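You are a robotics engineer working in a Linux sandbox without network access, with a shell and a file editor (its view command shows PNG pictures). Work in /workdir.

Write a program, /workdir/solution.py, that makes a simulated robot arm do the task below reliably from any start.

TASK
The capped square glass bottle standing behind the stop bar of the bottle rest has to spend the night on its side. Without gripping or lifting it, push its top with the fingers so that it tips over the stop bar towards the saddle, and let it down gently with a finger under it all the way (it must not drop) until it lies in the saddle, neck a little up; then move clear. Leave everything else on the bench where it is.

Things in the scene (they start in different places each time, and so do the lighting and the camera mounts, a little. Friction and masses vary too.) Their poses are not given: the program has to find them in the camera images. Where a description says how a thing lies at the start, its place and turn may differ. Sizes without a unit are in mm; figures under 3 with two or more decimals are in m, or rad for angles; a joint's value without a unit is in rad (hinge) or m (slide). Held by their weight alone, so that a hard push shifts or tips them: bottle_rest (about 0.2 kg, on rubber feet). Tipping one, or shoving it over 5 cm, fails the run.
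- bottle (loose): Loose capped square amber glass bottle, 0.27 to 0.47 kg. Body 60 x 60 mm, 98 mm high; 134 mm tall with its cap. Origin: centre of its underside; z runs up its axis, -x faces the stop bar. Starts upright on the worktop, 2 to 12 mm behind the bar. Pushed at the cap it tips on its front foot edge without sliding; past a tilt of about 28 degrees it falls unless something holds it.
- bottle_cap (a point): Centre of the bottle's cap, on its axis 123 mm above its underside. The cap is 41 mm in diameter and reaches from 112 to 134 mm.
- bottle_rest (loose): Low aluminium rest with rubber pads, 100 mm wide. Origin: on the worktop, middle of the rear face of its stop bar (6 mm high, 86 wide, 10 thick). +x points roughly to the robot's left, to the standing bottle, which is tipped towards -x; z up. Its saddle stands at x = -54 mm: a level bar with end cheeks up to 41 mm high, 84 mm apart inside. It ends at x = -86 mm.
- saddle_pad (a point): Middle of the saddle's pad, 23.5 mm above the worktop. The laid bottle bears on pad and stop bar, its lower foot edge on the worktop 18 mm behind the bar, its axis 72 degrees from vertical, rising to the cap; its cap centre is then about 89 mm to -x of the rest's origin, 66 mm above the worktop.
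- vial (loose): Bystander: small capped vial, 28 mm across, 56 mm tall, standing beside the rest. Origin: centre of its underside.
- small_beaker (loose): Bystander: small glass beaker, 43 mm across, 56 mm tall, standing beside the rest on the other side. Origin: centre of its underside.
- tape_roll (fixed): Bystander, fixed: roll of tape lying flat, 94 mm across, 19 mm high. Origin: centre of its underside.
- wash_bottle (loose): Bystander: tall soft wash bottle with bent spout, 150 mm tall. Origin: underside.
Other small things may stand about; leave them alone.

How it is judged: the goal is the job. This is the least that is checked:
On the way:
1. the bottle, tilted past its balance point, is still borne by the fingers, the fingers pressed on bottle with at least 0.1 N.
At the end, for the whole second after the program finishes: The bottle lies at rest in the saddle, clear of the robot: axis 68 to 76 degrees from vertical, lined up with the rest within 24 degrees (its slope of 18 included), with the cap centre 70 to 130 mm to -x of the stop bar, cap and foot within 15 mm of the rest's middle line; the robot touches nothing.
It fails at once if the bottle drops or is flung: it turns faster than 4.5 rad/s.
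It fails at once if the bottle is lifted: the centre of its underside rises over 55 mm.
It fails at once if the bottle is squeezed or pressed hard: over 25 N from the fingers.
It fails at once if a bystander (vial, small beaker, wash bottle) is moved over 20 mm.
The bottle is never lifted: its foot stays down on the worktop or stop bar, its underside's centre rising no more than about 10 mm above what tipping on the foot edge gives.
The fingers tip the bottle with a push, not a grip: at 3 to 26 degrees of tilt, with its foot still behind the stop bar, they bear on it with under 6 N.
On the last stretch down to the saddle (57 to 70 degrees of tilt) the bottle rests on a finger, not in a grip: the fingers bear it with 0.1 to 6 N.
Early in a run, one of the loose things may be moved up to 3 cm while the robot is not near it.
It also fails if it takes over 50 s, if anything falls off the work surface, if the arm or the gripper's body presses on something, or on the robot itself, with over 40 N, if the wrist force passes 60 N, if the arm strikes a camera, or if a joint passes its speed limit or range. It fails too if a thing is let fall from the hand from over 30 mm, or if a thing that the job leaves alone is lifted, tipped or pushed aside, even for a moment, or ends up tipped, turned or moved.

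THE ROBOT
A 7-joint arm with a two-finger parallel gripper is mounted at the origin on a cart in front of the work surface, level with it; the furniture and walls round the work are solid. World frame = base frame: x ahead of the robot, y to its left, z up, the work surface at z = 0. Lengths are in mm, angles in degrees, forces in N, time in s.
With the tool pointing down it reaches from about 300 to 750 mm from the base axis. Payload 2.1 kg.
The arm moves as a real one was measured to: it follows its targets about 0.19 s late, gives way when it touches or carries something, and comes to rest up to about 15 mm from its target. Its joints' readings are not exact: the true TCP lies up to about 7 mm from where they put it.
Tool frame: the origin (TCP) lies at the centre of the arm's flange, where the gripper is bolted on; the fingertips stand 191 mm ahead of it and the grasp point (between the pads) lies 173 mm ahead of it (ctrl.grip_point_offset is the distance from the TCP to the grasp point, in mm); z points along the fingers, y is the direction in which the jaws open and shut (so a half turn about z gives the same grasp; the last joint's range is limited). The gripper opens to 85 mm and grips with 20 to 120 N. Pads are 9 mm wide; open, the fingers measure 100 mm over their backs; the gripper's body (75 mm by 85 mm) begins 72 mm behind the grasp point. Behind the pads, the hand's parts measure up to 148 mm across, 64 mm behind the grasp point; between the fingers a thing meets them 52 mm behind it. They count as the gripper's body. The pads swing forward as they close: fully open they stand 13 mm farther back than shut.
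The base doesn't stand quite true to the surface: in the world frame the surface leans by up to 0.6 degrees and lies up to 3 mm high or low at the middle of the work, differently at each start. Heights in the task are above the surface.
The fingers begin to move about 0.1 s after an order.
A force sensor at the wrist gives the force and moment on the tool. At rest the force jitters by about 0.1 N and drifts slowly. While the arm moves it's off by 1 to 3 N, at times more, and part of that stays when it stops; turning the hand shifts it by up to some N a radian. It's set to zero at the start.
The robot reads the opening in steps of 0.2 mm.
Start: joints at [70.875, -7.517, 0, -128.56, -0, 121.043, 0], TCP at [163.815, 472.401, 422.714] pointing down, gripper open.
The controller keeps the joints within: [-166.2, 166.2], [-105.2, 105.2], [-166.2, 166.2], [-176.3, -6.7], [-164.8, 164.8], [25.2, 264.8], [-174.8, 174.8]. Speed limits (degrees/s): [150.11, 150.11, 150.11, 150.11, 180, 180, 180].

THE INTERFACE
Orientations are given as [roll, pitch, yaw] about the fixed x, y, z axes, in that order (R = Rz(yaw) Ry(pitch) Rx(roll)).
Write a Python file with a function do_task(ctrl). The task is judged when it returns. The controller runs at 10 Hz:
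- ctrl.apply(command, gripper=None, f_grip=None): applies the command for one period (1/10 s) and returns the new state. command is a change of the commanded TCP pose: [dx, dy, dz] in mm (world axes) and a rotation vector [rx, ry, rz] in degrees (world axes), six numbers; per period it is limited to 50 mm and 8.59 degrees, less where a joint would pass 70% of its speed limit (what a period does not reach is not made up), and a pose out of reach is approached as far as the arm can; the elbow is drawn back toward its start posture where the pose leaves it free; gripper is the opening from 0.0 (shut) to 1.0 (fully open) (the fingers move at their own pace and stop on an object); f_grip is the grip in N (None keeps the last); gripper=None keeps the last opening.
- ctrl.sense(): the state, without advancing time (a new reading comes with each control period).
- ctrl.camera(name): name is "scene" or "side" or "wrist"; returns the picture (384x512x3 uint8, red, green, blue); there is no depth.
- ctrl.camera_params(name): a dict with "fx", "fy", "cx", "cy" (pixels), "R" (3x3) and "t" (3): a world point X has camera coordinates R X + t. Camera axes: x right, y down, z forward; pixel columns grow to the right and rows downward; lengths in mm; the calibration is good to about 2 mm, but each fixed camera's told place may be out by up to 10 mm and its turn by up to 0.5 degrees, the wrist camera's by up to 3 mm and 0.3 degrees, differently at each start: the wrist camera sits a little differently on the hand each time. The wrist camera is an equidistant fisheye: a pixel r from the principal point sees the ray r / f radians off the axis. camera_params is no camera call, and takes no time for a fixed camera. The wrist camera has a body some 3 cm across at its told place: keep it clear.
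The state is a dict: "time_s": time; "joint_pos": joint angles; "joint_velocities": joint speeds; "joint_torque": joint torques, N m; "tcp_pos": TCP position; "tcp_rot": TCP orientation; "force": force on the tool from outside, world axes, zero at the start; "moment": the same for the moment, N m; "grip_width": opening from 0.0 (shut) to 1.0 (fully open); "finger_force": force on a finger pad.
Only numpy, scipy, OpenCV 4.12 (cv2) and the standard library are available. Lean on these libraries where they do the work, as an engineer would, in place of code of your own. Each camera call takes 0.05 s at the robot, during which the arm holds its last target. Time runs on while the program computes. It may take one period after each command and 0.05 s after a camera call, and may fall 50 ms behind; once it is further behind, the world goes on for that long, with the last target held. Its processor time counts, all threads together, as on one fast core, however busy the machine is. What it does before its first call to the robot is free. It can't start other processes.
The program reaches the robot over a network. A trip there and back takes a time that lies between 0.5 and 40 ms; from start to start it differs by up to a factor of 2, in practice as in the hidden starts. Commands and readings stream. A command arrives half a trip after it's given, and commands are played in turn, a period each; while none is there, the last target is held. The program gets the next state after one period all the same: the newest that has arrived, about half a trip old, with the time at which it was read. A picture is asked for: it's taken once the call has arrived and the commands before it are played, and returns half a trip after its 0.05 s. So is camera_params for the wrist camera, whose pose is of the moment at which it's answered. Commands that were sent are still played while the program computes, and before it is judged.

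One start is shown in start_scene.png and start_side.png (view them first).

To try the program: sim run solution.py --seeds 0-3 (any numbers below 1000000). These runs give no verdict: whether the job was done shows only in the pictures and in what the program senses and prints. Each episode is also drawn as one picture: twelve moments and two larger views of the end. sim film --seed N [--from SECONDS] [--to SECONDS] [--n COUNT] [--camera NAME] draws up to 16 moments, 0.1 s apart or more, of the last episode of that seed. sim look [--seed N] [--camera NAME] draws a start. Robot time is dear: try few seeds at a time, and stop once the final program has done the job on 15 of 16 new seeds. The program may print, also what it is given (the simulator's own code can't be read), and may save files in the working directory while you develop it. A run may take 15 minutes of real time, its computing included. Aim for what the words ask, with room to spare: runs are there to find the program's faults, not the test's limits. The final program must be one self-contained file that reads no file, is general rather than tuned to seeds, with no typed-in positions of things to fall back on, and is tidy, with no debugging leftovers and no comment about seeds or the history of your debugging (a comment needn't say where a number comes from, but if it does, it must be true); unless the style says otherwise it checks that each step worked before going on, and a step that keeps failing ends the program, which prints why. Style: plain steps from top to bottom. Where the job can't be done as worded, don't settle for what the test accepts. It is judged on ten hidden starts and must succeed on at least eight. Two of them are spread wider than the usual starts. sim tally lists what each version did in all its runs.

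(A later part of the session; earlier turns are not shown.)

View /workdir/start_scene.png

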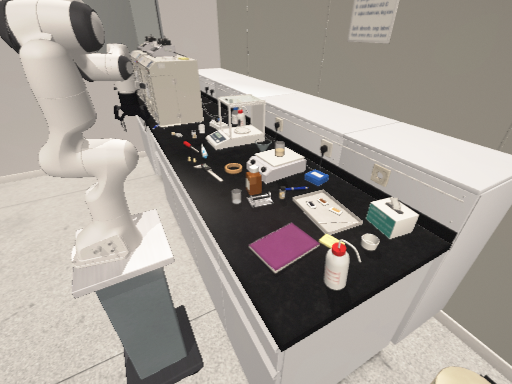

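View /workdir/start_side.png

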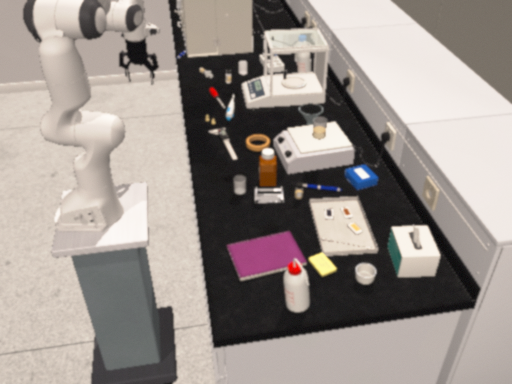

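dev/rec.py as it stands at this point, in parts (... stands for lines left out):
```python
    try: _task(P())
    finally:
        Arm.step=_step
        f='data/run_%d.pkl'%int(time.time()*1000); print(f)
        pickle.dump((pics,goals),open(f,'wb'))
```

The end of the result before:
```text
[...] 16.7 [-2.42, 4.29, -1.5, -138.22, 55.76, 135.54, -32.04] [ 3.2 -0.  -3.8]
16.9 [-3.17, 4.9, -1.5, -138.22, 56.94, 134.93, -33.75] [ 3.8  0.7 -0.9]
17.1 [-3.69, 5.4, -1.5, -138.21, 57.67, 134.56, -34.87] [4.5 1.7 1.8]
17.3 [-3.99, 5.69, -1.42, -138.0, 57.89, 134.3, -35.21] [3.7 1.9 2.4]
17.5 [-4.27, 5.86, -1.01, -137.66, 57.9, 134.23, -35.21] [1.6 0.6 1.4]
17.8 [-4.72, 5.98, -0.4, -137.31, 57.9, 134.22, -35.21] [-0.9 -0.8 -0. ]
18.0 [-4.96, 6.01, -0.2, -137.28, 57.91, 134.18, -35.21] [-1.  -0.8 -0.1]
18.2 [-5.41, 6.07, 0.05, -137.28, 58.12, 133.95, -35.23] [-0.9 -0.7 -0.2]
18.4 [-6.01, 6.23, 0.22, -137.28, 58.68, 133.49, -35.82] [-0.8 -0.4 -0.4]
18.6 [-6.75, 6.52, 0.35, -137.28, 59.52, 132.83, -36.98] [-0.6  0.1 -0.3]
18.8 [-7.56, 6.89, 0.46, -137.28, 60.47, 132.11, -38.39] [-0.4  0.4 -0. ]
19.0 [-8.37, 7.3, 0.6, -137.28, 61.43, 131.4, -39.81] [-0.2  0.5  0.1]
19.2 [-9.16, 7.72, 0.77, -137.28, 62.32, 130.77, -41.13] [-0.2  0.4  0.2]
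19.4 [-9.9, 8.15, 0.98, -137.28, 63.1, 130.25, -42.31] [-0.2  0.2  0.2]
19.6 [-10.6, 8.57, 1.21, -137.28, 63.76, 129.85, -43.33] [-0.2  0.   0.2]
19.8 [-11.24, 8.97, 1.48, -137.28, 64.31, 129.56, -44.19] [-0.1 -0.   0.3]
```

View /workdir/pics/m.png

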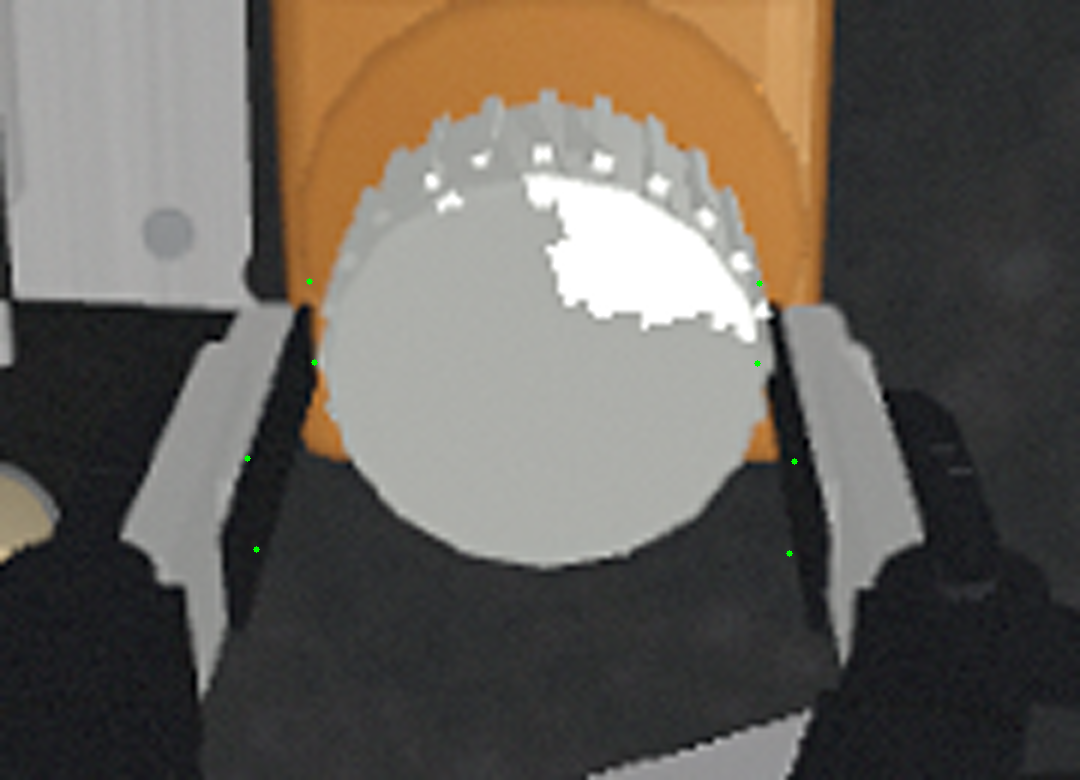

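```bash
cd /workdir; python3 - <<'E'
s=open('solution.py').read()
def rep(a,b):
    global s
    assert s.count(a)==1,a
    s=s.replace(a,b)
rep("BAR_HEIGHT, PLATE_HEIGHT = 6.0, 3.0","BAR_HEIGHT, PLATE_HEIGHT = 6.0, 5.0")
a=s.index("OVERLAP = 16.0"); b=s.index("X, Y, Z, YAW")
s=s[:a]+'''ENTRY_OPENING = 72.0
TOUCH_FORCE = 0.02      # N: a pad reading above this means the cap is on a finger
PAD_FORCE_LIMIT = 5.0   # N
WRIST_FORCE_LIMIT = 15.0    # N of sudden change at the wrist

# Motion
RATE = 10               # control periods per second
ENTRY_TILT = -4.0       # the stroke starts early, so the joints are under way before contact
CAGED_TILT = 40.0       # safely past the balance point: the jaws may open from here on
CREEP_TILT = 64.0       # from here the finger feels for the saddle
LAST_TILT = 81.0        # the finger goes no lower than it would for this tilt
CREEP_SPEED = 4.0       # degrees per second

'''+s[b:]
rep('''        self.pale = np.clip((darkest - 55) / 45, 0, 1) * np.clip((0.25 - warmth) / 0.12, 0, 1)
''','''        self.pale = np.clip((darkest - 55) / 45, 0, 1) * np.clip((0.25 - warmth) / 0.12, 0, 1)
''')
rep('''    return np.r_[bottle, rest[YAW], 0.0], rest
''','''    return np.r_[bottle, rest[YAW], 0.0], rest


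def survey(ctrl, near):
    """The poses of the standing bottle and of the rest, from the wrist camera."""
    for _ in range(3):
        view = View(ctrl, "wrist")
        bottle, rest = guess_poses(view, near)
        bottle, bottle_match = fit_pose(view, bottle_marks, bottle, [X, Y, Z, YAW])
        rest[Z] = bottle[Z]
        rest, rest_match = fit_pose(view, rest_marks, rest, [X, Y, YAW])
        if min(bottle_match, rest_match) > MIN_MATCH:
            return bottle, rest
    raise StepFailed("the wrist camera does not show the bottle and the rest clearly")


def see_bottle(ctrl, expected):
    """The bottle's pose from the wrist camera, or None if it is not seen near the expected one."""
    for _ in range(3):
        pose, match = fit_pose(View(ctrl, "wrist"), bottle_marks, expected, [X, Y, Z, YAW, TILT],
                               reaches=(14, 8, 4, 3))
        if match > MIN_MATCH and np.all(np.abs(pose - expected) < (20, 20, 15, 12, 8)):
            return pose
    return None
''')
rep("X, Y, Z, YAW, TILT = range(5)","MIN_MATCH = 0.45        # share of an outline that must lie on edges in the picture\n\nX, Y, Z, YAW, TILT = range(5)")
rep("with integral feedback against","with PI feedback against")
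rep('''        point = goal[0] + self.point_trim
        rotation = Rot.from_rotvec(self.turn_trim, degrees=True) * goal[1]
''','''        point_error, turn_error = self.errors()
        self.point_trim = np.clip(self.point_trim + 0.25 * point_error, -25, 25)
        self.turn_trim = np.clip(self.turn_trim + 0.15 * turn_error, -4, 4)
        point = goal[0] + self.point_trim + 0.35 * point_error
        rotation = Rot.from_rotvec(self.turn_trim + 0.2 * turn_error, degrees=True) * goal[1]

''')
rep('''        point_error, turn_error = self.errors()
        self.point_trim = np.clip(self.point_trim + 0.25 * point_error, -25, 25)
        self.turn_trim = np.clip(self.turn_trim + 0.15 * turn_error, -4, 4)

        force = self.state["force"]
        require(np.linalg.norm(force - self.idle_force) < FORCE_LIMIT, "the hand ran into something")
''','''        force = self.state["force"]
        require(np.linalg.norm(force - self.idle_force) < WRIST_FORCE_LIMIT, "the hand ran into something")
        require(self.state["finger_force"] < PAD_FORCE_LIMIT, "the fingers press too hard")
''')
a=s.index("    def settle(");
s=s[:a]+'''    def settle(self, tolerance=3.0):
        for waited in range(15):
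            self.step(self.goal)
            if waited > self.LAG and np.linalg.norm(self.errors()[0]) < tolerance:
                return
        require(np.linalg.norm(self.errors()[0]) < 8, "the arm does not reach its target")

    def touching(self):
        return self.state["finger_force"] > TOUCH_FORCE


# ---------------------------------------------------------------- the tipping stroke

def hand_rotation(yaw, lean):
    """Jaws along the direction of tipping, camera on the robot's side, leaning with the bottle."""
    return Rot.from_euler("ZX", [yaw - 90, 180 + lean], degrees=True)


def hand_over(pose, offset):
    """An upright, open hand at an offset from the bottle or the rest."""
    return to_world(pose, np.array(offset, float)), hand_rotation(pose[YAW], 0), ENTRY_OPENING


def backed_off(hand, distance):
    point, rotation, opening = hand
    return point - rotation.apply([0, 0, distance]), rotation, opening


def pad_setback(opening):
    """How far the linkage draws the pads back from where they stand when shut."""
    return 57.0 - np.sqrt(57.2 ** 2 - (opening / 2 - 5.4) ** 2)


class Stroke:
    """The poses of bottle and hand as functions of the bottle's tilt."""

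    def __init__(self, bottle, rest):
        self.standing, self.rest = bottle, rest
        self.corrections = []   # (tilt at which it was measured, shift)

    def bottle(self, tilt):
        """The bottle turns on its front foot edge until its face meets the stop bar;
        then the foot edge slides back from the bar and the bottle squares up to the rest."""
        foot = to_local(self.rest, to_world(self.standing, np.array([-BODY_HALF, 0, 0])))
        foot[X] = max(foot[X], BAR_HEIGHT * np.tan(np.radians(min(tilt, LAID_TILT))))
        yaw = np.interp(tilt, (CAGED_TILT, LAID_TILT), (self.standing[YAW], self.rest[YAW]))
        origin = to_world(np.r_[to_world(self.rest, foot), yaw, tilt], np.array([BODY_HALF, 0, 0]))
        for since, shift in self.corrections:
            origin = origin + shift * np.clip((tilt - since) / 8, 0, 1)
        return np.r_[origin, yaw, tilt]

    def hand(self, tilt):
        """Up to CAGED_TILT the hand leans with the bottle. After that it leans little further, so
        that the wrist stays high, and it opens to keep the rear finger off the bottle's shoulder."""
        pose = self.bottle(tilt)
        beyond = max(tilt - CAGED_TILT, 0)
        rotation = hand_rotation(pose[YAW], tilt - beyond + 7 * (1 - np.exp(-beyond / 7)))
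        closing = np.interp(tilt, (ENTRY_TILT, 2), (ENTRY_OPENING - CAGE_OPENING, 0))
        spread = np.interp(beyond, (0, 22), (0, FULL_OPENING - CAGE_OPENING))
        opening = CAGE_OPENING + closing + spread
        overlap = np.interp(beyond, (8, 22), (18, 22))   # of the fingertips past the cap's top rim
        rim = to_world(pose, np.array([-CAP_RADIUS, 0, CAP_TOP]))
        point = rim + rotation.apply([0, -CAP_RADIUS - spread / 2, overlap + pad_setback(opening)])
        return point, rotation, opening

    def correct(self, tilt, seen):
        """Bend the rest of the stroke, sideways and along the bottle, to where the bottle was seen."""
        planned, middle = self.bottle(tilt), CAP_CENTRE / 2
        offset = (to_local(planned, to_world(seen, middle)) - middle) * (0, 1, 1)
        self.corrections.append((tilt, turn(planned).apply(np.clip(offset, -6, 6))))


# ---------------------------------------------------------------- the job

def measure_from_above(ctrl, arm):
    """Bring the wrist camera over the stop bar; measure until two looks agree."""
    near = locate_roughly(ctrl)
    arm.move(hand_over(np.r_[near, 90, 0], (-45, -25, 200)), 3.5)
    arm.settle(5)
    bottle, rest = survey(ctrl, near)
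    for _ in range(3):
        arm.move(hand_over(bottle, (-25, 0, 175)), 1.5)
        arm.settle()
        before = np.r_[bottle[:2], rest[:2]]
        bottle, rest = survey(ctrl, np.r_[bottle[:2], 0])
        if np.abs(np.r_[bottle[:2], rest[:2]] - before).max() < 8:
            return bottle, rest
    raise StepFailed("the measurements of bottle and rest do not agree")


def tip_and_lower(ctrl, arm, stroke):
    """Push the bottle past its balance point and let it down to just above the saddle."""
    start = ENTRY_TILT
    for tilt, seconds in ((20, 5.5), (CAGED_TILT, 4.0), (52, 2.5), (CREEP_TILT, 2.5)):
        arm.follow(stroke.hand, start, tilt, seconds)
        arm.settle()
        seen = see_bottle(ctrl, stroke.bottle(tilt))
        if tilt < CAGED_TILT:
            require(seen is not None or arm.touching(), "the bottle does not tip with the push")
        else:
            require(arm.touching(), f"the finger does not bear the bottle at {tilt:.0f} degrees")
        if seen is not None and tilt < CREEP_TILT:
            stroke.correct(tilt, seen)
        start = tilt


def set_down(arm, stroke):
    """Creep down until the saddle has taken the weight and the finger is some way off the cap."""
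    free_periods = 0
    for tilt in np.arange(CREEP_TILT, LAST_TILT, CREEP_SPEED / RATE):
        arm.step(stroke.hand(tilt))
        free_periods = 0 if arm.touching() else free_periods + 1
        if free_periods >= 0.8 * RATE:
            break
    arm.settle()
    require(not arm.touching(), "the saddle does not take the bottle's weight")


def lay_bottle_down(ctrl):
    arm = Arm(ctrl)

    # 1. Find the bottle and the rest.
    bottle, rest = measure_from_above(ctrl, arm)
    gap, aside, _ = to_local(rest, bottle[:3]) - (BODY_HALF, 0, 0)
    require(-4 < gap < 28 and abs(aside) < 15,
            f"the bottle stands {gap:.0f} mm behind the bar and {aside:.0f} mm aside: it would miss the saddle")
    stroke = Stroke(bottle, rest)

    # 2. Lower the open jaws on either side of the cap.
    arm.move(backed_off(stroke.hand(ENTRY_TILT), 40), 1.3)
    arm.move(stroke.hand(ENTRY_TILT), 2.0)
    arm.settle(2)
    require(see_bottle(ctrl, bottle) is not None and not arm.touching(),
            "the cap does not stand free between the jaws")

    # 3. Push it over, let it down on the front finger and hand it to the saddle.
    tip_and_lower(ctrl, arm, stroke)
    set_down(arm, stroke)

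    # 4. Draw the fingers out along their length and rise clear.
    arm.move(backed_off(arm.goal, 65), 2.5)
    arm.move(hand_over(rest, (-50, -20, 175)), 2.2)
    arm.settle(6)

    # 5. See how it lies.
    laid = see_bottle(ctrl, Stroke(bottle, rest).bottle(LAID_TILT))
    require(laid is not None, "the bottle is not seen lying in the saddle")
    cap, foot = to_local(rest, to_world(laid, CAP_CENTRE)), to_local(rest, laid[:3])
    report = (f"tilt {laid[TILT]:.1f} degrees, cap {-cap[X]:.0f} mm beyond the bar, "
              f"cap {cap[Y]:.1f} mm and foot {foot[Y]:.1f} mm off the middle line")
    require(68 < laid[TILT] < 76 and 70 < -cap[X] < 130 and max(abs(cap[Y]), abs(foot[Y])) < 15,
            "the bottle lies badly: " + report)
    print("The bottle lies in the saddle:", report)


def do_task(ctrl):
    try:
        lay_bottle_down(ctrl)
    except StepFailed as failure:
        print("Stopped:", failure)
'''
open('solution.py','w').write(s)
E
cat > dev/rec.py <<'E'

_task=do_task
def do_task(ctrl):
    import pickle,time
    global fit_pose
    np.set_printoptions(suppress=True,linewidth=200,precision=1)
    pics=[];goals=[]
    _step=Arm.step;_fit=fit_pose;_init=Stroke.__init__
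    def step(s,g):
        try:_step(s,g)
        finally: goals.append((g[0],g[1].as_matrix(),g[2],np.r_[s.errors()],s.state))
    def fit(v,m,guess,free,**k):
        p,q=_fit(v,m,guess,free,**k); s=ctrl.sense(); R=Rot.from_euler('xyz',s['tcp_rot'],degrees=True)
        print('%.1f'%s['time_s'],m.__name__[:4],p,'d',p-guess,'q %.2f'%q,*(('cap/tool',R.inv().apply(to_world(p,CAP_CENTRE)-s['tcp_pos']),'f %.2f'%s['finger_force']) if len(free)==5 else ()))
        return p,q
    def init(s,b,r):
        _init(s,b,r)
        if len(goals)<150: print('gap/aside',to_local(r,b[:3])-(30,0,0),'dyaw %.1f'%(b[3]-r[3]))
    Arm.step=step;fit_pose=fit;Stroke.__init__=init
    class P:
        def sense(s): return ctrl.sense()
        def apply(s,*a,**k): return ctrl.apply(*a,**k)
        def camera(s,n): s.im=ctrl.camera(n); return s.im
        def camera_params(s,n):
            p=ctrl.camera_params(n); pics.append((n,s.im,p,ctrl.sense())); return p
    try: _task(P())
    finally:
        Arm.step=_step;fit_pose=_fit;Stroke.__init__=_init
        F=np.array([g[4]['finger_force'] for g in goals]);k=np.flatnonzero(F>0.02)
        if len(k):
            E=np.array([g[1].T@g[3][:3] for g in goals[k[0]:k[-1]]]); T=np.array([g[4]['time_s'] for g in goals])
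            print('contact %.1f..%.1f'%(T[k[0]],T[k[-1]]),'maxF %.2f'%F.max(),'free at',T[k[0]:k[-1]][F[k[0]:k[-1]]<=0.005],'max tool err',abs(E).max(0),'min z %.0f'%min(g[0][2] for g in goals))
        f='data/run_%d.pkl'%int(time.time()*1000); print(f)
        pickle.dump((pics,goals),open(f,'wb'))
E
bash dev/go.sh 1-3;  python3 dev/show.py -1 v
```

View /workdir/pics/m.png

```text
seed 1: ran (35.38 s, 0.06 s of it while the program computed)
  peaks (forces smoothed over 0.04 s; joint_speed as a share of its limit): {'wrist_N': 1.63, 'joint_speed': 0.2}
  printed:
    4.1 bott [585.8 134.8  -0.1  94.1   0. ] d [ 2.8  1.8 -0.1  0.1  0. ] q 0.79
    4.1 rest [585.7  97.8  -0.1  93.6   0. ] d [-2.8  0.5  0.  -0.4  0. ] q 0.92
    6.2 bott [587.7 135.7  -1.   94.6   0. ] d [ 1.9  1.  -1.   0.6  0. ] q 0.95
    6.2 rest [587.   98.4  -1.   93.7   0. ] d [ 1.5  2.8  0.  -0.3  0. ] q 0.94
    gap/aside [ 7.2 -3.1  0. ] dyaw 0.8
    10.0 bott [587.6 136.7   1.8  94.   -0.8] d [-0.1  1.   2.8 -0.6 -0.8] q 0.85 cap/tool [ -0.3   6.  170.5] f 0.00
    16.0 bott [585.1 133.7   9.4  94.9  19.8] d [-2.8 -0.2  0.1  0.4 -0.2] q 0.83 cap/tool [ -2.9  -0.3 181. ] f 0.10
    20.5 bott [582.9 128.9  17.2  94.9  41.8] d [-2.7  0.4 -1.2  0.4  1.8] q 0.81 cap/tool [ -2.9   4.9 182.9] f 0.20
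    23.5 bott [583.  127.6  16.6  94.4  53.3] d [-0.6  2.4 -5.1  0.2  1.3] q 0.69 cap/tool [ -0.4  15.2 179.4] f 0.41
    26.5 bott [582.1 130.5  23.7  94.5  68.9] d [-1.1  2.   1.8  0.6  4.9] q 0.67 cap/tool [ -1.1  24.7 163.8] f 0.67
    34.1 bott [586.4 126.4  28.7  93.5  71.4] d [-2.4  0.1  1.1 -0.3 -0.6] q 0.77 cap/tool [-21.9  34.7 298. ] f 0.00
    The bottle lies in the saddle: tilt 71.4 degrees, cap 89 mm beyond the bar, cap -0.6 mm and foot -1.2 mm off the middle line
    contact 11.8..27.7 maxF 0.71 free at [17.8 17.9 18. ] max tool err [3.9 2.2 1.4] min z 52
    data/run_1799217656765.pkl
seed 2: ran (36.3 s, 0.1 s of it while the program computed)
  peaks (forces smoothed over 0.04 s; joint_speed as a share of its limit): {'wrist_N': 1.61, 'joint_speed': 0.32}
  printed:
    4.2 bott [486.4 142.8  -1.1  72.8   0. ] d [ 1.4  3.8 -1.1 -1.2  0. ] q 0.76
    4.2 rest [479.1 103.8  -1.1  75.4   0. ] d [ 0.3 -2.7  0.   1.4  0. ] q 0.92
    6.2 bott [486.8 141.4   0.4  73.2   0. ] d [ 3.4  1.6  0.4 -0.8  0. ] q 0.98
    6.2 rest [479.5 103.2   0.4  75.3   0. ] d [1.1 2.6 0.  1.3 0. ] q 0.94
    gap/aside [8.8 2.7 0. ] dyaw -2.0
    10.1 bott [486.5 143.    1.2  73.2   0.1] d [-0.4  1.7  0.8 -0.1  0.1] q 0.92 cap/tool [ -1.    7.6 172.6] f 0.00
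    16.1 bott [483.9 141.6   9.9  73.2  19.2] d [-2.4  2.  -0.8  0.  -0.8] q 0.90 cap/tool [ -3.2  -3.  183. ] f 0.12
    20.6 bott [479.2 136.5  18.8  73.6  41.1] d [-3.   0.7  0.2  0.4  1.1] q 0.86 cap/tool [ -3.    2.5 181.1] f 0.20
    23.6 bott [477.4 133.8  18.4  74.9  52.1] d [-0.5  1.6 -4.8  0.9  0.1] q 0.80 cap/tool [  0.1  12.5 177.8] f 0.38
    26.7 bott [475.7 133.9  27.   75.6  66.5] d [-2.2  0.2  3.   0.9  2.5] q 0.69 cap/tool [ -0.3  21.5 159.2] f 0.63
    35.0 bott [480.3 129.7  29.   75.2  72.2] d [-2.7 -1.3  0.  -0.1  0.2] q 0.77 cap/tool [-28.   40.7 298.3] f 0.00
    The bottle lies in the saddle: tilt 72.2 degrees, cap 91 mm beyond the bar, cap 6.2 mm and foot 6.0 mm off the middle line
    contact 12.0..28.6 maxF 0.63 free at [18.  18.1 18.2 18.3] max tool err [4.1 2.8 3.5] min z 48
    data/run_1799217660052.pkl
seed 3: ran (36.72 s, 0.06 s of it while the program computed)
  peaks (forces smoothed over 0.04 s; joint_speed as a share of its limit): {'wrist_N': 1.44, 'joint_speed': 0.21}
  printed:
    5.1 bott [467.7 -74.3  -2.1  92.5   0. ] d [-0.3 -1.3 -2.1 -1.5  0. ] q 0.72
    5.1 rest [ 471.7 -109.6   -2.1   95.3    0. ] d [1.  2.4 0.  1.3 0. ] q 0.94
    7.2 bott [470.6 -74.   -2.6  94.5   0. ] d [-0.1  0.3 -2.6  0.5  0. ] q 0.93
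    7.2 rest [ 473.9 -109.7   -2.6   95.1    0. ] d [-2.3  0.3  0.   1.1  0. ] q 0.94
    gap/aside [5.8 0.2 0. ] dyaw -0.6
    11.0 bott [471.4 -72.4  -1.1  93.6  -0.9] d [ 0.9  1.6  1.5 -1.  -0.9] q 0.90 cap/tool [  0.9   5.1 171.1] f 0.00
    17.0 bott [467.9 -75.9   6.5  93.4  18.8] d [-2.8 -0.1 -1.2 -1.1 -1.2] q 0.85 cap/tool [ -3.9  -2.2 182.6] f 0.14
    21.5 bott [464.6 -78.9  15.8  96.   41.8] d [-3.3  2.   0.2  1.5  1.8] q 0.89 cap/tool [ -2.5   2.5 183.2] f 0.24
    24.6 bott [464.8 -80.4  15.5  96.   52.9] d [-1.1  2.5 -3.4  1.3  0.9] q 0.77 cap/tool [  0.2  12.8 178.4] f 0.47
    27.6 bott [464.  -79.1  23.4  96.1  67.8] d [-1.8  1.1  3.7  1.2  3.8] q 0.69 cap/tool [  0.3  21.7 160.8] f 0.54
    35.4 bott [468.5 -82.7  27.4  94.9  71.4] d [-2.5 -0.6  1.5 -0.2 -0.6] q 0.77 cap/tool [-20.3  36.9 298.3] f 0.00
    The bottle lies in the saddle: tilt 71.4 degrees, cap 89 mm beyond the bar, cap 3.4 mm and foot 3.0 mm off the middle line
    contact 12.8..29.0 maxF 0.66 free at [19.3 19.4 19.5] max tool err [2.7 2.3 3.9] min z 48
    data/run_1799217659462.pkl
seed 1 drawn, picture: /workdir/pics/film_9_1.png
seed 2 drawn, picture: /workdir/pics/film_9_2.png
seed 3 drawn, picture: /workdir/pics/film_9_3.png
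3 run
3.9 [501.  91. 200.] lean 0 w 72.0/72.0 [-3.8  1.5  1.1  0.3  0.5  0.3] [-2.1 -1.1  0.6] 0.00
4.0 [501.  91. 200.] lean 0 w 72.0/72.0 [-3.6 -0.5  0.8  0.2  0.5  0.3] [-1.2 -1.4 -0.3] 0.00
4.4 [500.   92.2 198.9] lean 0 w 72.0/72.0 [-3.5 -1.2  0.6  0.2  0.6  0.3] [-1.9 -1.3  0.3] 0.00
4.6 [497.4  95.6 195.7] lean 0 w 72.0/72.0 [-4.5 -0.3 -0.6  0.1  0.6  0.2] [-1.8 -1.6  0.7] 0.00
4.8 [493.4 100.6 191. ] lean 0 w 72.0/72.0 [-4.8  0.2 -2.2  0.1  0.3 -0.1] [-1.2 -0.3  0.1] 0.00
5.0 [488.9 106.4 185.6] lean 0 w 72.0/72.0 [-1.1 -0.  -0.7  0.3 -0.4 -0.3] [-2.7 -1.4 -0.8] 0.00
5.2 [484.5 111.9 180.4] lean 0 w 72.0/72.0 [ 2.7  0.1  0.9  0.4 -1.2 -0.4] [-2.  -1.3 -1.3] 0.00
5.4 [481.1 116.2 176.4] lean 0 w 72.0/72.0 [ 1.3  0.   1.   0.3 -1.  -0.3] [-3.2 -0.2  0. ] 0.00
5.6 [479.3 118.6 174.1] lean 0 w 72.0/72.0 [-0.5 -0.1  1.   0.2 -0.7 -0.2] [-2.5 -0.9  0.4] 0.00
5.8 [479.  118.9 173.9] lean 0 w 72.0/72.0 [-0.7 -0.2  1.7  0.2 -0.6  0. ] [-2.3 -0.9 -0.4] 0.00
6.0 [479.  118.9 173.9] lean 0 w 72.0/72.0 [-0.2 -0.2  1.8  0.2 -0.5  0.3] [-2.6 -0.8 -0. ] 0.00
6.4 [479.2 119.4 173.4] lean 0 w 72.0/72.0 [ 0.1  0.3 -0.6  0.1 -0.2  0.4] [-2.5 -1.  -0.1] 0.00
6.6 [480.4 122.9 170.3] lean 1 w 72.0/72.0 [ 0.4  0.2 -0.9  0.  -0.1  0.4] [-2.1 -1.4 -0.3] 0.00
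6.8 [482.5 129.3 164.6] lean 1 w 72.0/72.0 [ 2.8 -0.  -3.3 -0.4  0.   0.2] [-2.  -1.  -0.3] 0.00
7.0 [485.  137.  157.9] lean 2 w 72.0/72.0 [ 6.2 -1.2 -5.  -1.   0.2  0.3] [-1.9 -1.5  1. ] 0.00
7.2 [487.5 144.2 151.5] lean 3 w 72.0/72.0 [ 8.7 -1.3 -1.5 -1.4  0.1  0.5] [-2.3 -1.1  0.2] 0.00
7.4 [489.2 149.3 146.9] lean 4 w 72.0/72.0 [ 5.   0.4  1.  -1.1 -0.   0.5] [-3.2 -0.8 -0.1] 0.00
7.6 [489.8 151.1 145.3] lean 4 w 72.0/72.0 [-1.7  0.5  1.8 -0.8  0.2  0.4] [-1.8 -1.2  1. ] 0.00
7.8 [489.8 151.1 144.3] lean 4 w 72.0/72.0 [-4.7 -0.9  2.6 -0.6  0.3  0.3] [-2.9 -0.7 -0.2] 0.00
8.0 [489.7 150.9 141.5] lean 4 w 72.0/72.0 [-4.6 -1.6  1.8 -0.4  0.4  0.2] [-2.5 -0.8  0.3] 0.00
8.2 [489.6 150.6 137.1] lean 4 w 72.0/72.0 [-4.8 -1.6 -1.  -0.3  0.4  0.1] [-2.4 -1.2  0.4] 0.00
8.4 [489.5 150.2 131.5] lean 4 w 72.0/72.0 [-3.  -0.9 -3.1 -0.2  0.2  0.1] [-2.2 -0.9  0.4] 0.00
8.6 [489.4 149.8 125.4] lean 4 w 72.0/72.0 [ 1.8  0.7 -2.3  0.2 -0.6  0.1] [-2.1 -1.5 -0.7] 0.00
8.8 [489.3 149.4 119.2] lean 4 w 72.0/72.0 [ 2.6  0.7 -1.1  0.3 -0.6  0.1] [-2.5 -1.2  0.1] 0.00
9.0 [489.1 149.  113.6] lean 4 w 72.0/72.0 [ 1.  -0.4 -0.1  0.2 -0.4  0. ] [-2.7 -1.1  0.3] 0.00
9.2 [489.1 148.7 109.2] lean 4 w 72.0/72.0 [ 0.  -1.2  0.4  0.1 -0.3 -0. ] [-1.9 -0.8 -0.4] 0.00
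9.4 [489.  148.5 106.4] lean 4 w 72.0/72.0 [ 0.2 -1.6  0.3  0.1 -0.2 -0. ] [-2.6 -0.9  0.6] 0.00
9.6 [489.  148.5 105.4] lean 4 w 72.0/72.0 [ 0.6 -1.7  0.1  0.1 -0.2 -0.1] [-2.3 -1.1 -0. ] 0.00
9.8 [489.  148.5 105.4] lean 4 w 72.0/72.0 [ 0.5 -1.   0.2  0.1 -0.1 -0. ] [-2.6 -1.   0.2] 0.00
10.0 [489.  148.5 105.4] lean 4 w 72.0/72.0 [ 0.1 -0.3  0.1  0.1 -0.1  0.1] [-2.6 -0.9  0.3] 0.00
10.3 [488.9 148.3 105.6] lean 4 w 71.6/71.9 [-0.2 -0.1  0.1  0.1 -0.   0.1] [-2.3 -1.   0. ] 0.00
10.5 [488.8 148.  106. ] lean 4 w 70.6/71.3 [-0.4 -0.2  0.4  0.1 -0.   0.1] [-2.5 -0.9  0.2] 0.00
10.7 [488.6 147.3 106.8] lean 3 w 68.9/69.9 [-1.   0.1  1.2  0.3  0.   0.2] [-2.1 -0.2  0.1] 0.00
10.9 [488.4 146.4 107.8] lean 3 w 66.5/67.8 [-2.   0.7  2.5  0.6  0.1  0.4] [-2.5 -1.   0.7] 0.00
11.1 [488.  145.2 109. ] lean 2 w 63.4/65.0 [-3.3  1.5  3.9  1.   0.1  0.5] [-2.9 -0.7  0.2] 0.00
11.3 [487.6 143.8 110.4] lean 1 w 59.8/61.7 [-3.3  2.   3.6  1.2  0.1  0.3] [-2.7 -0.7  0.4] 0.00
11.5 [487.  142.1 111.9] lean 0 w 55.6/57.8 [-1.8  1.   1.2  0.9  0.1  0.2] [-2.7 -0.8 -0.2] 0.00
11.7 [486.5 140.1 113.3] lean 1 w 51.0/53.4 [-0.4  0.1 -0.6  0.5  0.   0.1] [-2.4 -0.6  0. ] 0.00
11.9 [485.8 137.9 114.8] lean 2 w 45.9/48.4 [ 0.3 -0.3 -0.3  0.3  0.   0. ] [-2.6 -1.   0.6] 0.00
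12.1 [485.1 135.6 115.4] lean 3 w 45.0/45.0 [ 0.1 -1.3  0.6  0.1 -0.  -0. ] [-2.2 -0.1 -0.7] 0.31
12.3 [484.4 133.2 115.9] lean 4 w 45.0/45.0 [-0.1 -1.8  0.8  0.  -0.1 -0.1] [-2.1 -0.4 -0.1] 0.32
12.5 [483.6 130.6 116.4] lean 6 w 45.0/45.0 [ 0.2 -0.9  0.5 -0.  -0.2 -0.1] [-2.2 -1.2 -0.5] 0.28
12.7 [482.8 128.  116.8] lean 7 w 45.0/45.0 [ 0.1  0.  -0.  -0.1 -0.1 -0.1] [-2.2 -1.   0.2] 0.27
12.9 [482.  125.3 117.2] lean 8 w 45.0/45.0 [ 0.1  0.1 -0.2 -0.1 -0.1 -0.1] [-2.6 -0.1 -0.6] 0.24
13.1 [481.2 122.6 117.4] lean 10 w 45.0/45.0 [ 0.1 -0.3  0.  -0.1 -0.1 -0.1] [-1.9 -0.1 -0.4] 0.25
13.3 [480.4 120.  117.7] lean 11 w 45.0/45.0 [ 0.2 -0.3  0.1 -0.1 -0.1 -0.1] [-2.7  0.3 -0.3] 0.22
13.5 [479.6 117.4 117.8] lean 12 w 45.0/45.0 [ 0.3 -0.1  0.1 -0.1 -0.1 -0.1] [-2.1 -0.6 -0.5] 0.20
13.7 [478.9 115.  117.9] lean 14 w 45.0/45.0 [ 0.3 -0.  -0.1 -0.2 -0.1 -0.1] [-2.4 -1.1 -0.7] 0.19
13.9 [478.2 112.7 117.9] lean 15 w 45.0/45.0 [ 0.2 -0.1 -0.2 -0.2 -0.1 -0.1] [-2.1 -0.5 -0.1] 0.17
14.1 [477.6 110.6 117.9] lean 16 w 45.0/45.0 [ 0.2 -0.2 -0.1 -0.2 -0.1 -0.1] [-1.7 -0.9 -0.6] 0.16
14.3 [477.  108.6 117.8] lean 17 w 45.0/45.0 [ 0.3 -0.1 -0.  -0.2 -0.1 -0.1] [-2.  -0.2 -0.8] 0.15
14.5 [476.5 106.9 117.8] lean 18 w 45.0/45.0 [ 0.2 -0.1 -0.1 -0.2 -0.1 -0.1] [-2.4 -1.  -0.6] 0.14
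14.7 [476.  105.5 117.7] lean 18 w 45.0/45.0 [ 0.2 -0.1 -0.1 -0.1 -0.  -0.1] [-2.3 -0.7 -0.3] 0.13
14.9 [475.7 104.3 117.6] lean 19 w 45.0/45.0 [ 0.1 -0.1 -0.1 -0.1 -0.  -0.1] [-2.5 -0.8 -0.5] 0.12
15.1 [475.4 103.4 117.5] lean 20 w 45.0/45.0 [ 0.1 -0.1 -0.1 -0.1  0.  -0.1] [-3.3 -0.1 -0.4] 0.12
15.3 [475.2 102.8 117.5] lean 20 w 45.0/45.0 [-0.  -0.1 -0.1 -0.1  0.  -0.1] [-2.7 -0.6 -0.4] 0.11
15.5 [475.1 102.5 117.4] lean 20 w 45.0/45.0 [-0.1  0.1 -0.1 -0.1  0.1 -0.1] [-2.7 -0.5 -0.3] 0.12
15.7 [475.1 102.4 117.4] lean 20 w 45.0/45.0 [-0.1  0.4 -0.1 -0.1  0.1 -0. ] [-2.5 -0.7 -0.2] 0.11
15.9 [475.1 102.4 117.4] lean 20 w 45.0/45.0 [-0.1  0.6 -0.1 -0.1  0.1 -0. ] [-2.5 -0.5 -0.5] 0.12
16.2 [475.1 102.4 117.4] lean 20 w 45.0/45.0 [-0.1  0.6 -0.1 -0.1  0.1 -0. ] [-2.7 -0.7 -0.3] 0.11
16.4 [474.9 102.  117.3] lean 20 w 45.0/45.0 [-0.1  0.6 -0.1 -0.1  0.1  0. ] [-2.6 -0.6 -0.3] 0.12
16.6 [474.4 101.1 117.2] lean 21 w 45.0/45.0 [-0.3  0.2 -0.1 -0.   0.1  0. ] [-2.8 -0.5 -0.6] 0.13
16.8 [473.8  99.8 116.9] lean 21 w 45.0/45.0 [-0.5 -0.1 -0.1  0.   0.1  0. ] [-2.9 -1.  -0.2] 0.15
17.0 [472.9  98.1 116.6] lean 22 w 45.0/45.0 [-0.8 -0.3 -0.1  0.1  0.1  0.1] [-1.9 -0.8 -0.3] 0.16
17.2 [471.9  96.1 116.1] lean 24 w 45.0/45.0 [-1.  -0.4  0.1  0.2  0.2  0.1] [-2.6 -0.4 -0.6] 0.15
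17.4 [470.7  93.9 115.5] lean 25 w 45.0/45.0 [-1.3  0.5  0.6  0.3  0.4  0.1] [-2.4 -0.6 -0.5] 0.11
17.6 [469.5  91.4 114.8] lean 26 w 45.0/45.0 [-1.7  2.   1.4  0.6  0.5  0.3] [-2.2 -1.3  0.2] 0.07
17.8 [468.1  88.7 113.9] lean 28 w 45.0/45.0 [-1.7  2.7  2.   0.8  0.6  0.4] [-2.1 -1.  -0.7] 0.03
18.0 [467.1  85.8 113.1] lean 29 w 45.0/45.0 [-0.4  1.5  1.5  0.7  0.3  0.2] [-3.  -1.9 -0.3] 0.00
18.2 [466.2  82.9 112.3] lean 31 w 45.0/45.0 [0.6 0.6 0.4 0.5 0.1 0.1] [-1.9 -1.1 -0.8] 0.00
18.4 [465.3  80.  111.4] lean 32 w 45.0/45.0 [ 1.2  0.5 -1.1  0.3  0.1  0.1] [-2.6 -1.  -1.2] 0.06
18.6 [464.5  77.2 110.4] lean 34 w 45.0/45.0 [ 1.8  0.3 -2.8  0.2  0.2  0. ] [-2.9 -1.3 -1.3] 0.09
18.8 [463.7  74.6 109.4] lean 35 w 45.0/45.0 [ 2.2 -0.3 -4.1  0.1  0.3  0. ] [-2.2 -0.6 -1.2] 0.11
19.0 [463.   72.3 108.5] lean 36 w 45.0/45.0 [ 2.6 -0.1 -2.7  0.1  0.2  0. ] [-2.5 -1.1 -1.8] 0.12
19.2 [462.4  70.2 107.7] lean 38 w 45.0/45.0 [ 3.9  0.4  0.4  0.2  0.  -0. ] [-2.5 -1.6 -1.2] 0.16
19.4 [461.9  68.6 106.9] lean 39 w 45.0/45.0 [ 4.5  0.7  1.7  0.2 -0.1 -0. ] [-2.7 -1.5 -1.9] 0.19
19.6 [461.5  67.3 106.3] lean 39 w 45.0/45.0 [ 3.2  0.2  0.7  0.  -0.2 -0.1] [-3.2 -1.6 -1.7] 0.20
19.8 [461.3  66.4 105.9] lean 40 w 45.0/45.0 [ 1.3  0.5 -0.1 -0.  -0.1 -0. ] [-2.6 -1.3 -1.4] 0.20
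20.0 [461.1  66.  105.7] lean 40 w 45.0/45.0 [ 0.1  1.1 -0.  -0.  -0.1  0. ] [-3.  -1.6 -1.4] 0.19
20.2 [461.1  65.9 105.7] lean 40 w 45.0/45.0 [-0.3  1.   0.4  0.  -0.   0. ] [-2.9 -1.4 -1.6] 0.20
20.4 [461.1  65.9 105.7] lean 40 w 45.0/45.0 [-0.4  0.4  0.3  0.  -0.   0. ] [-2.9 -1.5 -1.5] 0.20
20.7 [461.1  65.9 105.6] lean 40 w 45.1/45.0 [-0.5  0.1  0.2  0.   0.  -0. ] [-2.7 -1.5 -1.7] 0.20
20.9 [460.9  65.6 105.4] lean 40 w 45.8/45.3 [-0.5 -0.1  0.1 -0.  -0.  -0. ] [-2.4 -1.3 -1.5] 0.21
21.1 [460.5  65.  105. ] lean 41 w 47.1/46.4 [-0.4 -0.7 -0.4  0.  -0.  -0. ] [-2.5 -1.2 -1.9] 0.23
21.3 [459.9  64.1 104.4] lean 42 w 49.0/48.0 [-0.1 -0.5 -0.4  0.  -0.  -0. ] [-2.4 -0.7 -1.4] 0.25
21.5 [459.2  63.  103.5] lean 43 w 51.3/50.0 [ 0.6  0.1  0.1  0.1 -0.1 -0. ] [-2.2 -1.2 -1.9] 0.27
21.7 [458.4  61.9 102.4] lean 44 w 53.9/52.5 [ 1.   0.4  0.3  0.1 -0.1 -0. ] [-2.5 -1.4 -1.3] 0.29
21.9 [457.6  60.8 101. ] lean 44 w 56.6/55.2 [ 0.7  0.1  0.1  0.1 -0.1 -0. ] [-2.2 -1.7 -1.8] 0.29
22.1 [456.9  59.8  99.5] lean 45 w 59.3/58.0 [ 0.4 -0.2  0.   0.1 -0.1 -0.1] [-2.5 -1.5 -1.2] 0.28
22.3 [456.7  59.   97.7] lean 45 w 61.8/60.5 [ 0.2 -0.1  0.2  0.  -0.1 -0.1] [-2.2 -1.4 -1.6] 0.30
22.5 [456.6  58.5  96.1] lean 45 w 63.9/62.8 [ 0.2  0.1  0.2  0.  -0.1 -0. ] [-2.4 -1.7 -2. ] 0.32
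22.7 [456.6  58.1  94.8] lean 46 w 65.5/64.7 [ 0.1  0.4  0.2  0.1 -0.1 -0. ] [-2.6 -1.5 -1.7] 0.34
22.9 [456.5  57.9  94. ] lean 46 w 66.5/66.1 [-0.2  0.5  0.1  0.1 -0.  -0. ] [-2.5 -1.8 -1.8] 0.35
23.1 [456.5  57.8  93.7] lean 46 w 66.8/66.7 [-0.4  0.7  0.1  0.1  0.   0. ] [-2.8 -1.9 -1.3] 0.37
23.3 [456.5  57.8  93.7] lean 46 w 66.8/66.9 [-0.4  0.7  0.1  0.1  0.   0. ] [-2.5 -1.8 -1.2] 0.38
23.5 [456.5  57.8  93.7] lean 46 w 66.8/66.9 [-0.5  0.4 -0.   0.   0.  -0. ] [-2.5 -1.9 -1.4] 0.37
23.9 [456.5  57.8  93.4] lean 46 w 67.2/66.9 [-0.5 -0.  -0.1 -0.   0.  -0. ] [-2.5 -2.1 -1.5] 0.38
24.1 [456.6  57.8  92.3] lean 46 w 68.2/67.5 [-0.4 -0.2 -0.3 -0.   0.  -0. ] [-2.4 -1.9 -1.5] 0.38
24.2 [456.6  57.9  90.7] lean 46 w 69.8/68.9 [-0.1 -0.2 -0.4  0.   0.  -0. ] [-2.2 -1.9 -1.6] 0.40
24.4 [456.7  58.   88.4] lean 46 w 71.9/70.8 [ 0.5 -0.1 -0.2  0.  -0.  -0. ] [-2.5 -2.1 -1.5] 0.43
24.6 [456.9  58.4  85.7] lean 46 w 74.4/73.1 [ 0.9 -0.  -0.   0.  -0.  -0. ] [-2.1 -2.4 -1.8] 0.43
24.9 [457.2  59.2  82.6] lean 46 w 77.0/75.6 [ 0.7  0.  -0.1  0.  -0.1 -0. ] [-2.6 -1.8 -1.8] 0.48
25.1 [457.5  60.2  79.4] lean 47 w 79.8/78.4 [ 0.5  0.  -0.3 -0.  -0.1 -0. ] [-2.9 -1.9 -2.2] 0.50
25.2 [457.9  61.2  76.4] lean 47 w 82.4/81.1 [ 0.4 -0.2 -0.5 -0.1 -0.1 -0.1] [-2.4 -2.3 -2.4] 0.49
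25.4 [458.1  61.8  73.9] lean 47 w 84.7/83.6 [ 0.5 -0.6 -0.5 -0.3 -0.1 -0.1] [-2.9 -2.3 -2.4] 0.54
25.6 [458.1  61.3  71.9] lean 47 w 85.0/85.0 [ 0.5 -0.5 -0.5 -0.4 -0.1 -0.2] [-2.8 -2.1 -1.5] 0.57
25.9 [458.   60.8  70.4] lean 47 w 85.0/85.0 [ 0.3 -0.2 -0.6 -0.4 -0.1 -0.1] [-2.7 -2.2 -1.8] 0.55
26.1 [457.9  60.5  69.7] lean 47 w 85.0/85.0 [ 0.2 -0.4 -0.6 -0.4 -0.1 -0.1] [-2.7 -2.  -1.7] 0.58
26.2 [457.9  60.5  69.6] lean 47 w 85.0/85.0 [ 0.2 -0.6 -0.6 -0.5 -0.1 -0.2] [-2.9 -2.5 -1.7] 0.59
26.4 [457.9  60.5  69.6] lean 47 w 85.0/85.0 [ 0.1 -0.6 -0.6 -0.5 -0.  -0.1] [-2.9 -2.6 -2. ] 0.61
26.8 [457.9  60.5  69.6] lean 47 w 85.0/85.0 [ 0.  -0.6 -0.8 -0.6 -0.  -0.1] [-2.9 -2.7 -1.7] 0.62
27.0 [457.8  60.   68. ] lean 47 w 85.0/85.0 [-0.  -0.7 -0.9 -0.6 -0.  -0.1] [-3.1 -2.8 -1.9] 0.63
27.2 [457.8  59.6  66.3] lean 47 w 85.0/85.0 [ 0.2 -0.9 -1.8 -0.5  0.  -0.1] [-2.5 -2.6 -1.8] 0.59
27.4 [457.7  59.2  64.7] lean 47 w 85.0/85.0 [ 0.6 -1.  -1.3 -0.4 -0.  -0.1] [-3.2 -1.4 -2. ] 0.56
27.6 [457.7  58.9  63.1] lean 47 w 85.0/85.0 [ 0.6 -1.  -0.2 -0.3 -0.  -0.1] [-2.6 -2.3 -2.5] 0.53
27.8 [457.7  58.6  61.4] lean 47 w 85.0/85.0 [ 0.4 -0.9  0.2 -0.3 -0.1 -0.1] [-2.7 -1.7 -2.3] 0.48
28.0 [457.7  58.4  59.7] lean 47 w 85.0/85.0 [ 0.2 -0.8  0.  -0.2 -0.1 -0.1] [-2.5 -1.4 -1.9] 0.46
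28.2 [457.7  58.3  58. ] lean 47 w 85.0/85.0 [ 0.1 -0.5 -0.1 -0.2 -0.1 -0.1] [-2.7 -1.7 -2.2] 0.47
28.4 [457.8  58.2  56.3] lean 47 w 85.0/85.0 [-0.  -0.4 -0.5 -0.2 -0.  -0.1] [-2.3 -1.5 -1.2] 0.10
28.6 [457.8  58.3  54.6] lean 47 w 85.0/85.0 [-0.5 -1.3 -1.3 -0.2  0.  -0.1] [-2.3 -1.2 -1.5] 0.03
28.8 [457.9  58.4  52.9] lean 47 w 85.0/85.0 [-0.5 -1.4 -1.2 -0.2  0.  -0.1] [-2.4 -0.9 -1.4] 0.00
29.0 [457.8  57.7  51.1] lean 47 w 85.0/85.0 [-0.1 -0.5 -0.4 -0.1  0.  -0.1] [-2.4 -0.8 -1.7] 0.00
29.2 [457.6  57.   49.4] lean 47 w 85.0/85.0 [ 0.  -0.   0.1 -0.1  0.  -0. ] [-2.5 -0.8 -1.4] 0.00
29.4 [457.4  56.4  47.6] lean 47 w 85.0/85.0 [-0.1 -0.   0.1 -0.1  0.  -0. ] [-2.1 -1.2 -1.2] 0.00
29.6 [457.4  56.4  47.6] lean 47 w 85.0/85.0 [-0.2 -0.2 -0.3 -0.1  0.  -0. ] [-2.5 -0.9 -1.5] 0.00
29.8 [457.4  56.4  47.6] lean 47 w 85.0/85.0 [-0.2 -0.1  0.3 -0.1 -0.  -0. ] [-2.7 -0.9 -1.5] 0.00
30.0 [457.2  55.7  48.3] lean 47 w 85.0/85.0 [-0.3 -0.   0.3 -0.1  0.  -0. ] [-2.8 -1.1 -1.3] 0.00
30.2 [456.7  53.6  50.4] lean 47 w 85.0/85.0 [-0.7 -0.2  0.9 -0.1  0.   0.1] [-2.8 -0.7 -1.3] 0.00
30.4 [455.8  50.2  53.7] lean 47 w 85.0/85.0 [-2.  -0.3  2.7 -0.1  0.1  0.3] [-2.6 -1.  -1.6] 0.00
30.6 [454.6  45.8  57.9] lean 47 w 85.0/85.0 [-4.1 -0.2  5.5 -0.   0.2  0.7] [-2.4 -1.2 -2.1] 0.00
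30.8 [453.2  40.6  63. ] lean 47 w 85.0/85.0 [-6.3  0.7  7.1  0.3  0.5  0.8] [-2.2 -1.4 -2. ] 0.00
31.0 [451.8  34.9  68.4] lean 47 w 85.0/85.0 [-8.2  2.   5.2  0.8  1.2  0.2] [-3.  -1.6 -0.9] 0.00
31.2 [450.2  29.2  74. ] lean 47 w 85.0/85.0 [-6.2  1.3  1.4  0.6  1.2 -0. ] [-2.2 -1.4 -1.6] 0.00
31.4 [448.8  23.7  79.3] lean 47 w 85.0/85.0 [-2.   0.8 -0.3  0.4  0.8 -0. ] [-2.3 -1.2 -0.9] 0.00
31.6 [447.5  18.8  84. ] lean 47 w 85.0/85.0 [ 0.3  0.3 -0.3  0.3  0.6  0. ] [-2.9 -1.6 -1.7] 0.00
31.8 [446.5  14.9  87.8] lean 47 w 85.0/85.0 [ 0.8 -0.2  0.1  0.2  0.4  0. ] [-2.2 -1.5 -1.9] 0.00
32.0 [445.8  12.1  90.5] lean 47 w 85.0/85.0 [ 1.3 -0.4  0.4  0.2  0.2  0. ] [-2.9 -0.8 -2.1] 0.00
32.2 [445.4  10.7  91.8] lean 47 w 85.0/85.0 [ 1.7 -0.3  0.1  0.1  0.1  0. ] [-2.5 -0.4 -1.6] 0.00
32.4 [445.5  10.7  92.4] lean 47 w 84.9/85.0 [ 1.8 -0.3 -0.2  0.1  0.1  0.1] [-2.2 -0.8 -1.4] 0.00
32.6 [447.2  12.3  95.8] lean 45 w 84.4/84.7 [ 2.3  0.3 -0.1  0.  -0.   0.1] [-2.6 -1.  -1.9] 0.00
32.8 [450.3  15.3 102.2] lean 41 w 83.4/83.9 [ 4.   1.9 -0.6 -1.2 -0.2 -0.1] [-2.5 -1.5 -1.7] 0.00
33.0 [454.7  19.5 111.2] lean 36 w 82.0/82.8 [ 2.8  1.2 -1.3 -2.1 -0.3 -0.3] [-3.3 -0.8 -1.9] 0.00
33.2 [460.   24.6 122. ] lean 30 w 80.3/81.3 [-1.3 -1.  -0.5 -1.5 -0.5 -0.6] [-2.1 -1.9 -1.2] 0.00
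33.4 [465.7  30.1 133.7] lean 23 w 78.5/79.4 [-2.4 -3.1 -0.9 -1.  -0.6 -0.7] [-1.7 -1.  -1.4] 0.00
33.6 [471.5  35.7 145.5] lean 17 w 76.7/77.5 [ 1.4 -2.2 -1.2 -0.7 -0.7 -0.6] [-3.  -1.1 -1.1] 0.00
33.8 [476.8  40.7 156.3] lean 11 w 75.0/75.8 [ 5.6 -0.2 -1.2 -0.4 -0.7 -0.3] [-3.6 -1.9 -0.5] 0.00
34.0 [481.2  45.  165.2] lean 6 w 73.6/74.2 [ 2.   1.1 -1.7  0.2  0.3  0. ] [-1.5 -2.9 -1. ] 0.00
34.2 [484.3  48.  171.7] lean 2 w 72.6/73.0 [-0.6  0.2 -3.2  0.4  1.2  0.2] [-2.3 -0.2  0.7] 0.00
34.4 [486.   49.6 175. ] lean 0 w 72.1/72.2 [ 0.9 -0.1 -3.4  0.3  1.   0.2] [-3.3 -0.3  1.1] 0.00
34.6 [486.2  49.8 175.4] lean 0 w 72.0/72.0 [ 0.3 -0.2 -1.4  0.2  0.6  0.1] [-2.8  0.1  0.2] 0.00
34.8 [486.2  49.8 175.4] lean 0 w 72.0/72.0 [-1.5 -0.7  0.9  0.3  0.3  0.1] [-2.3 -1.   0. ] 0.00
```

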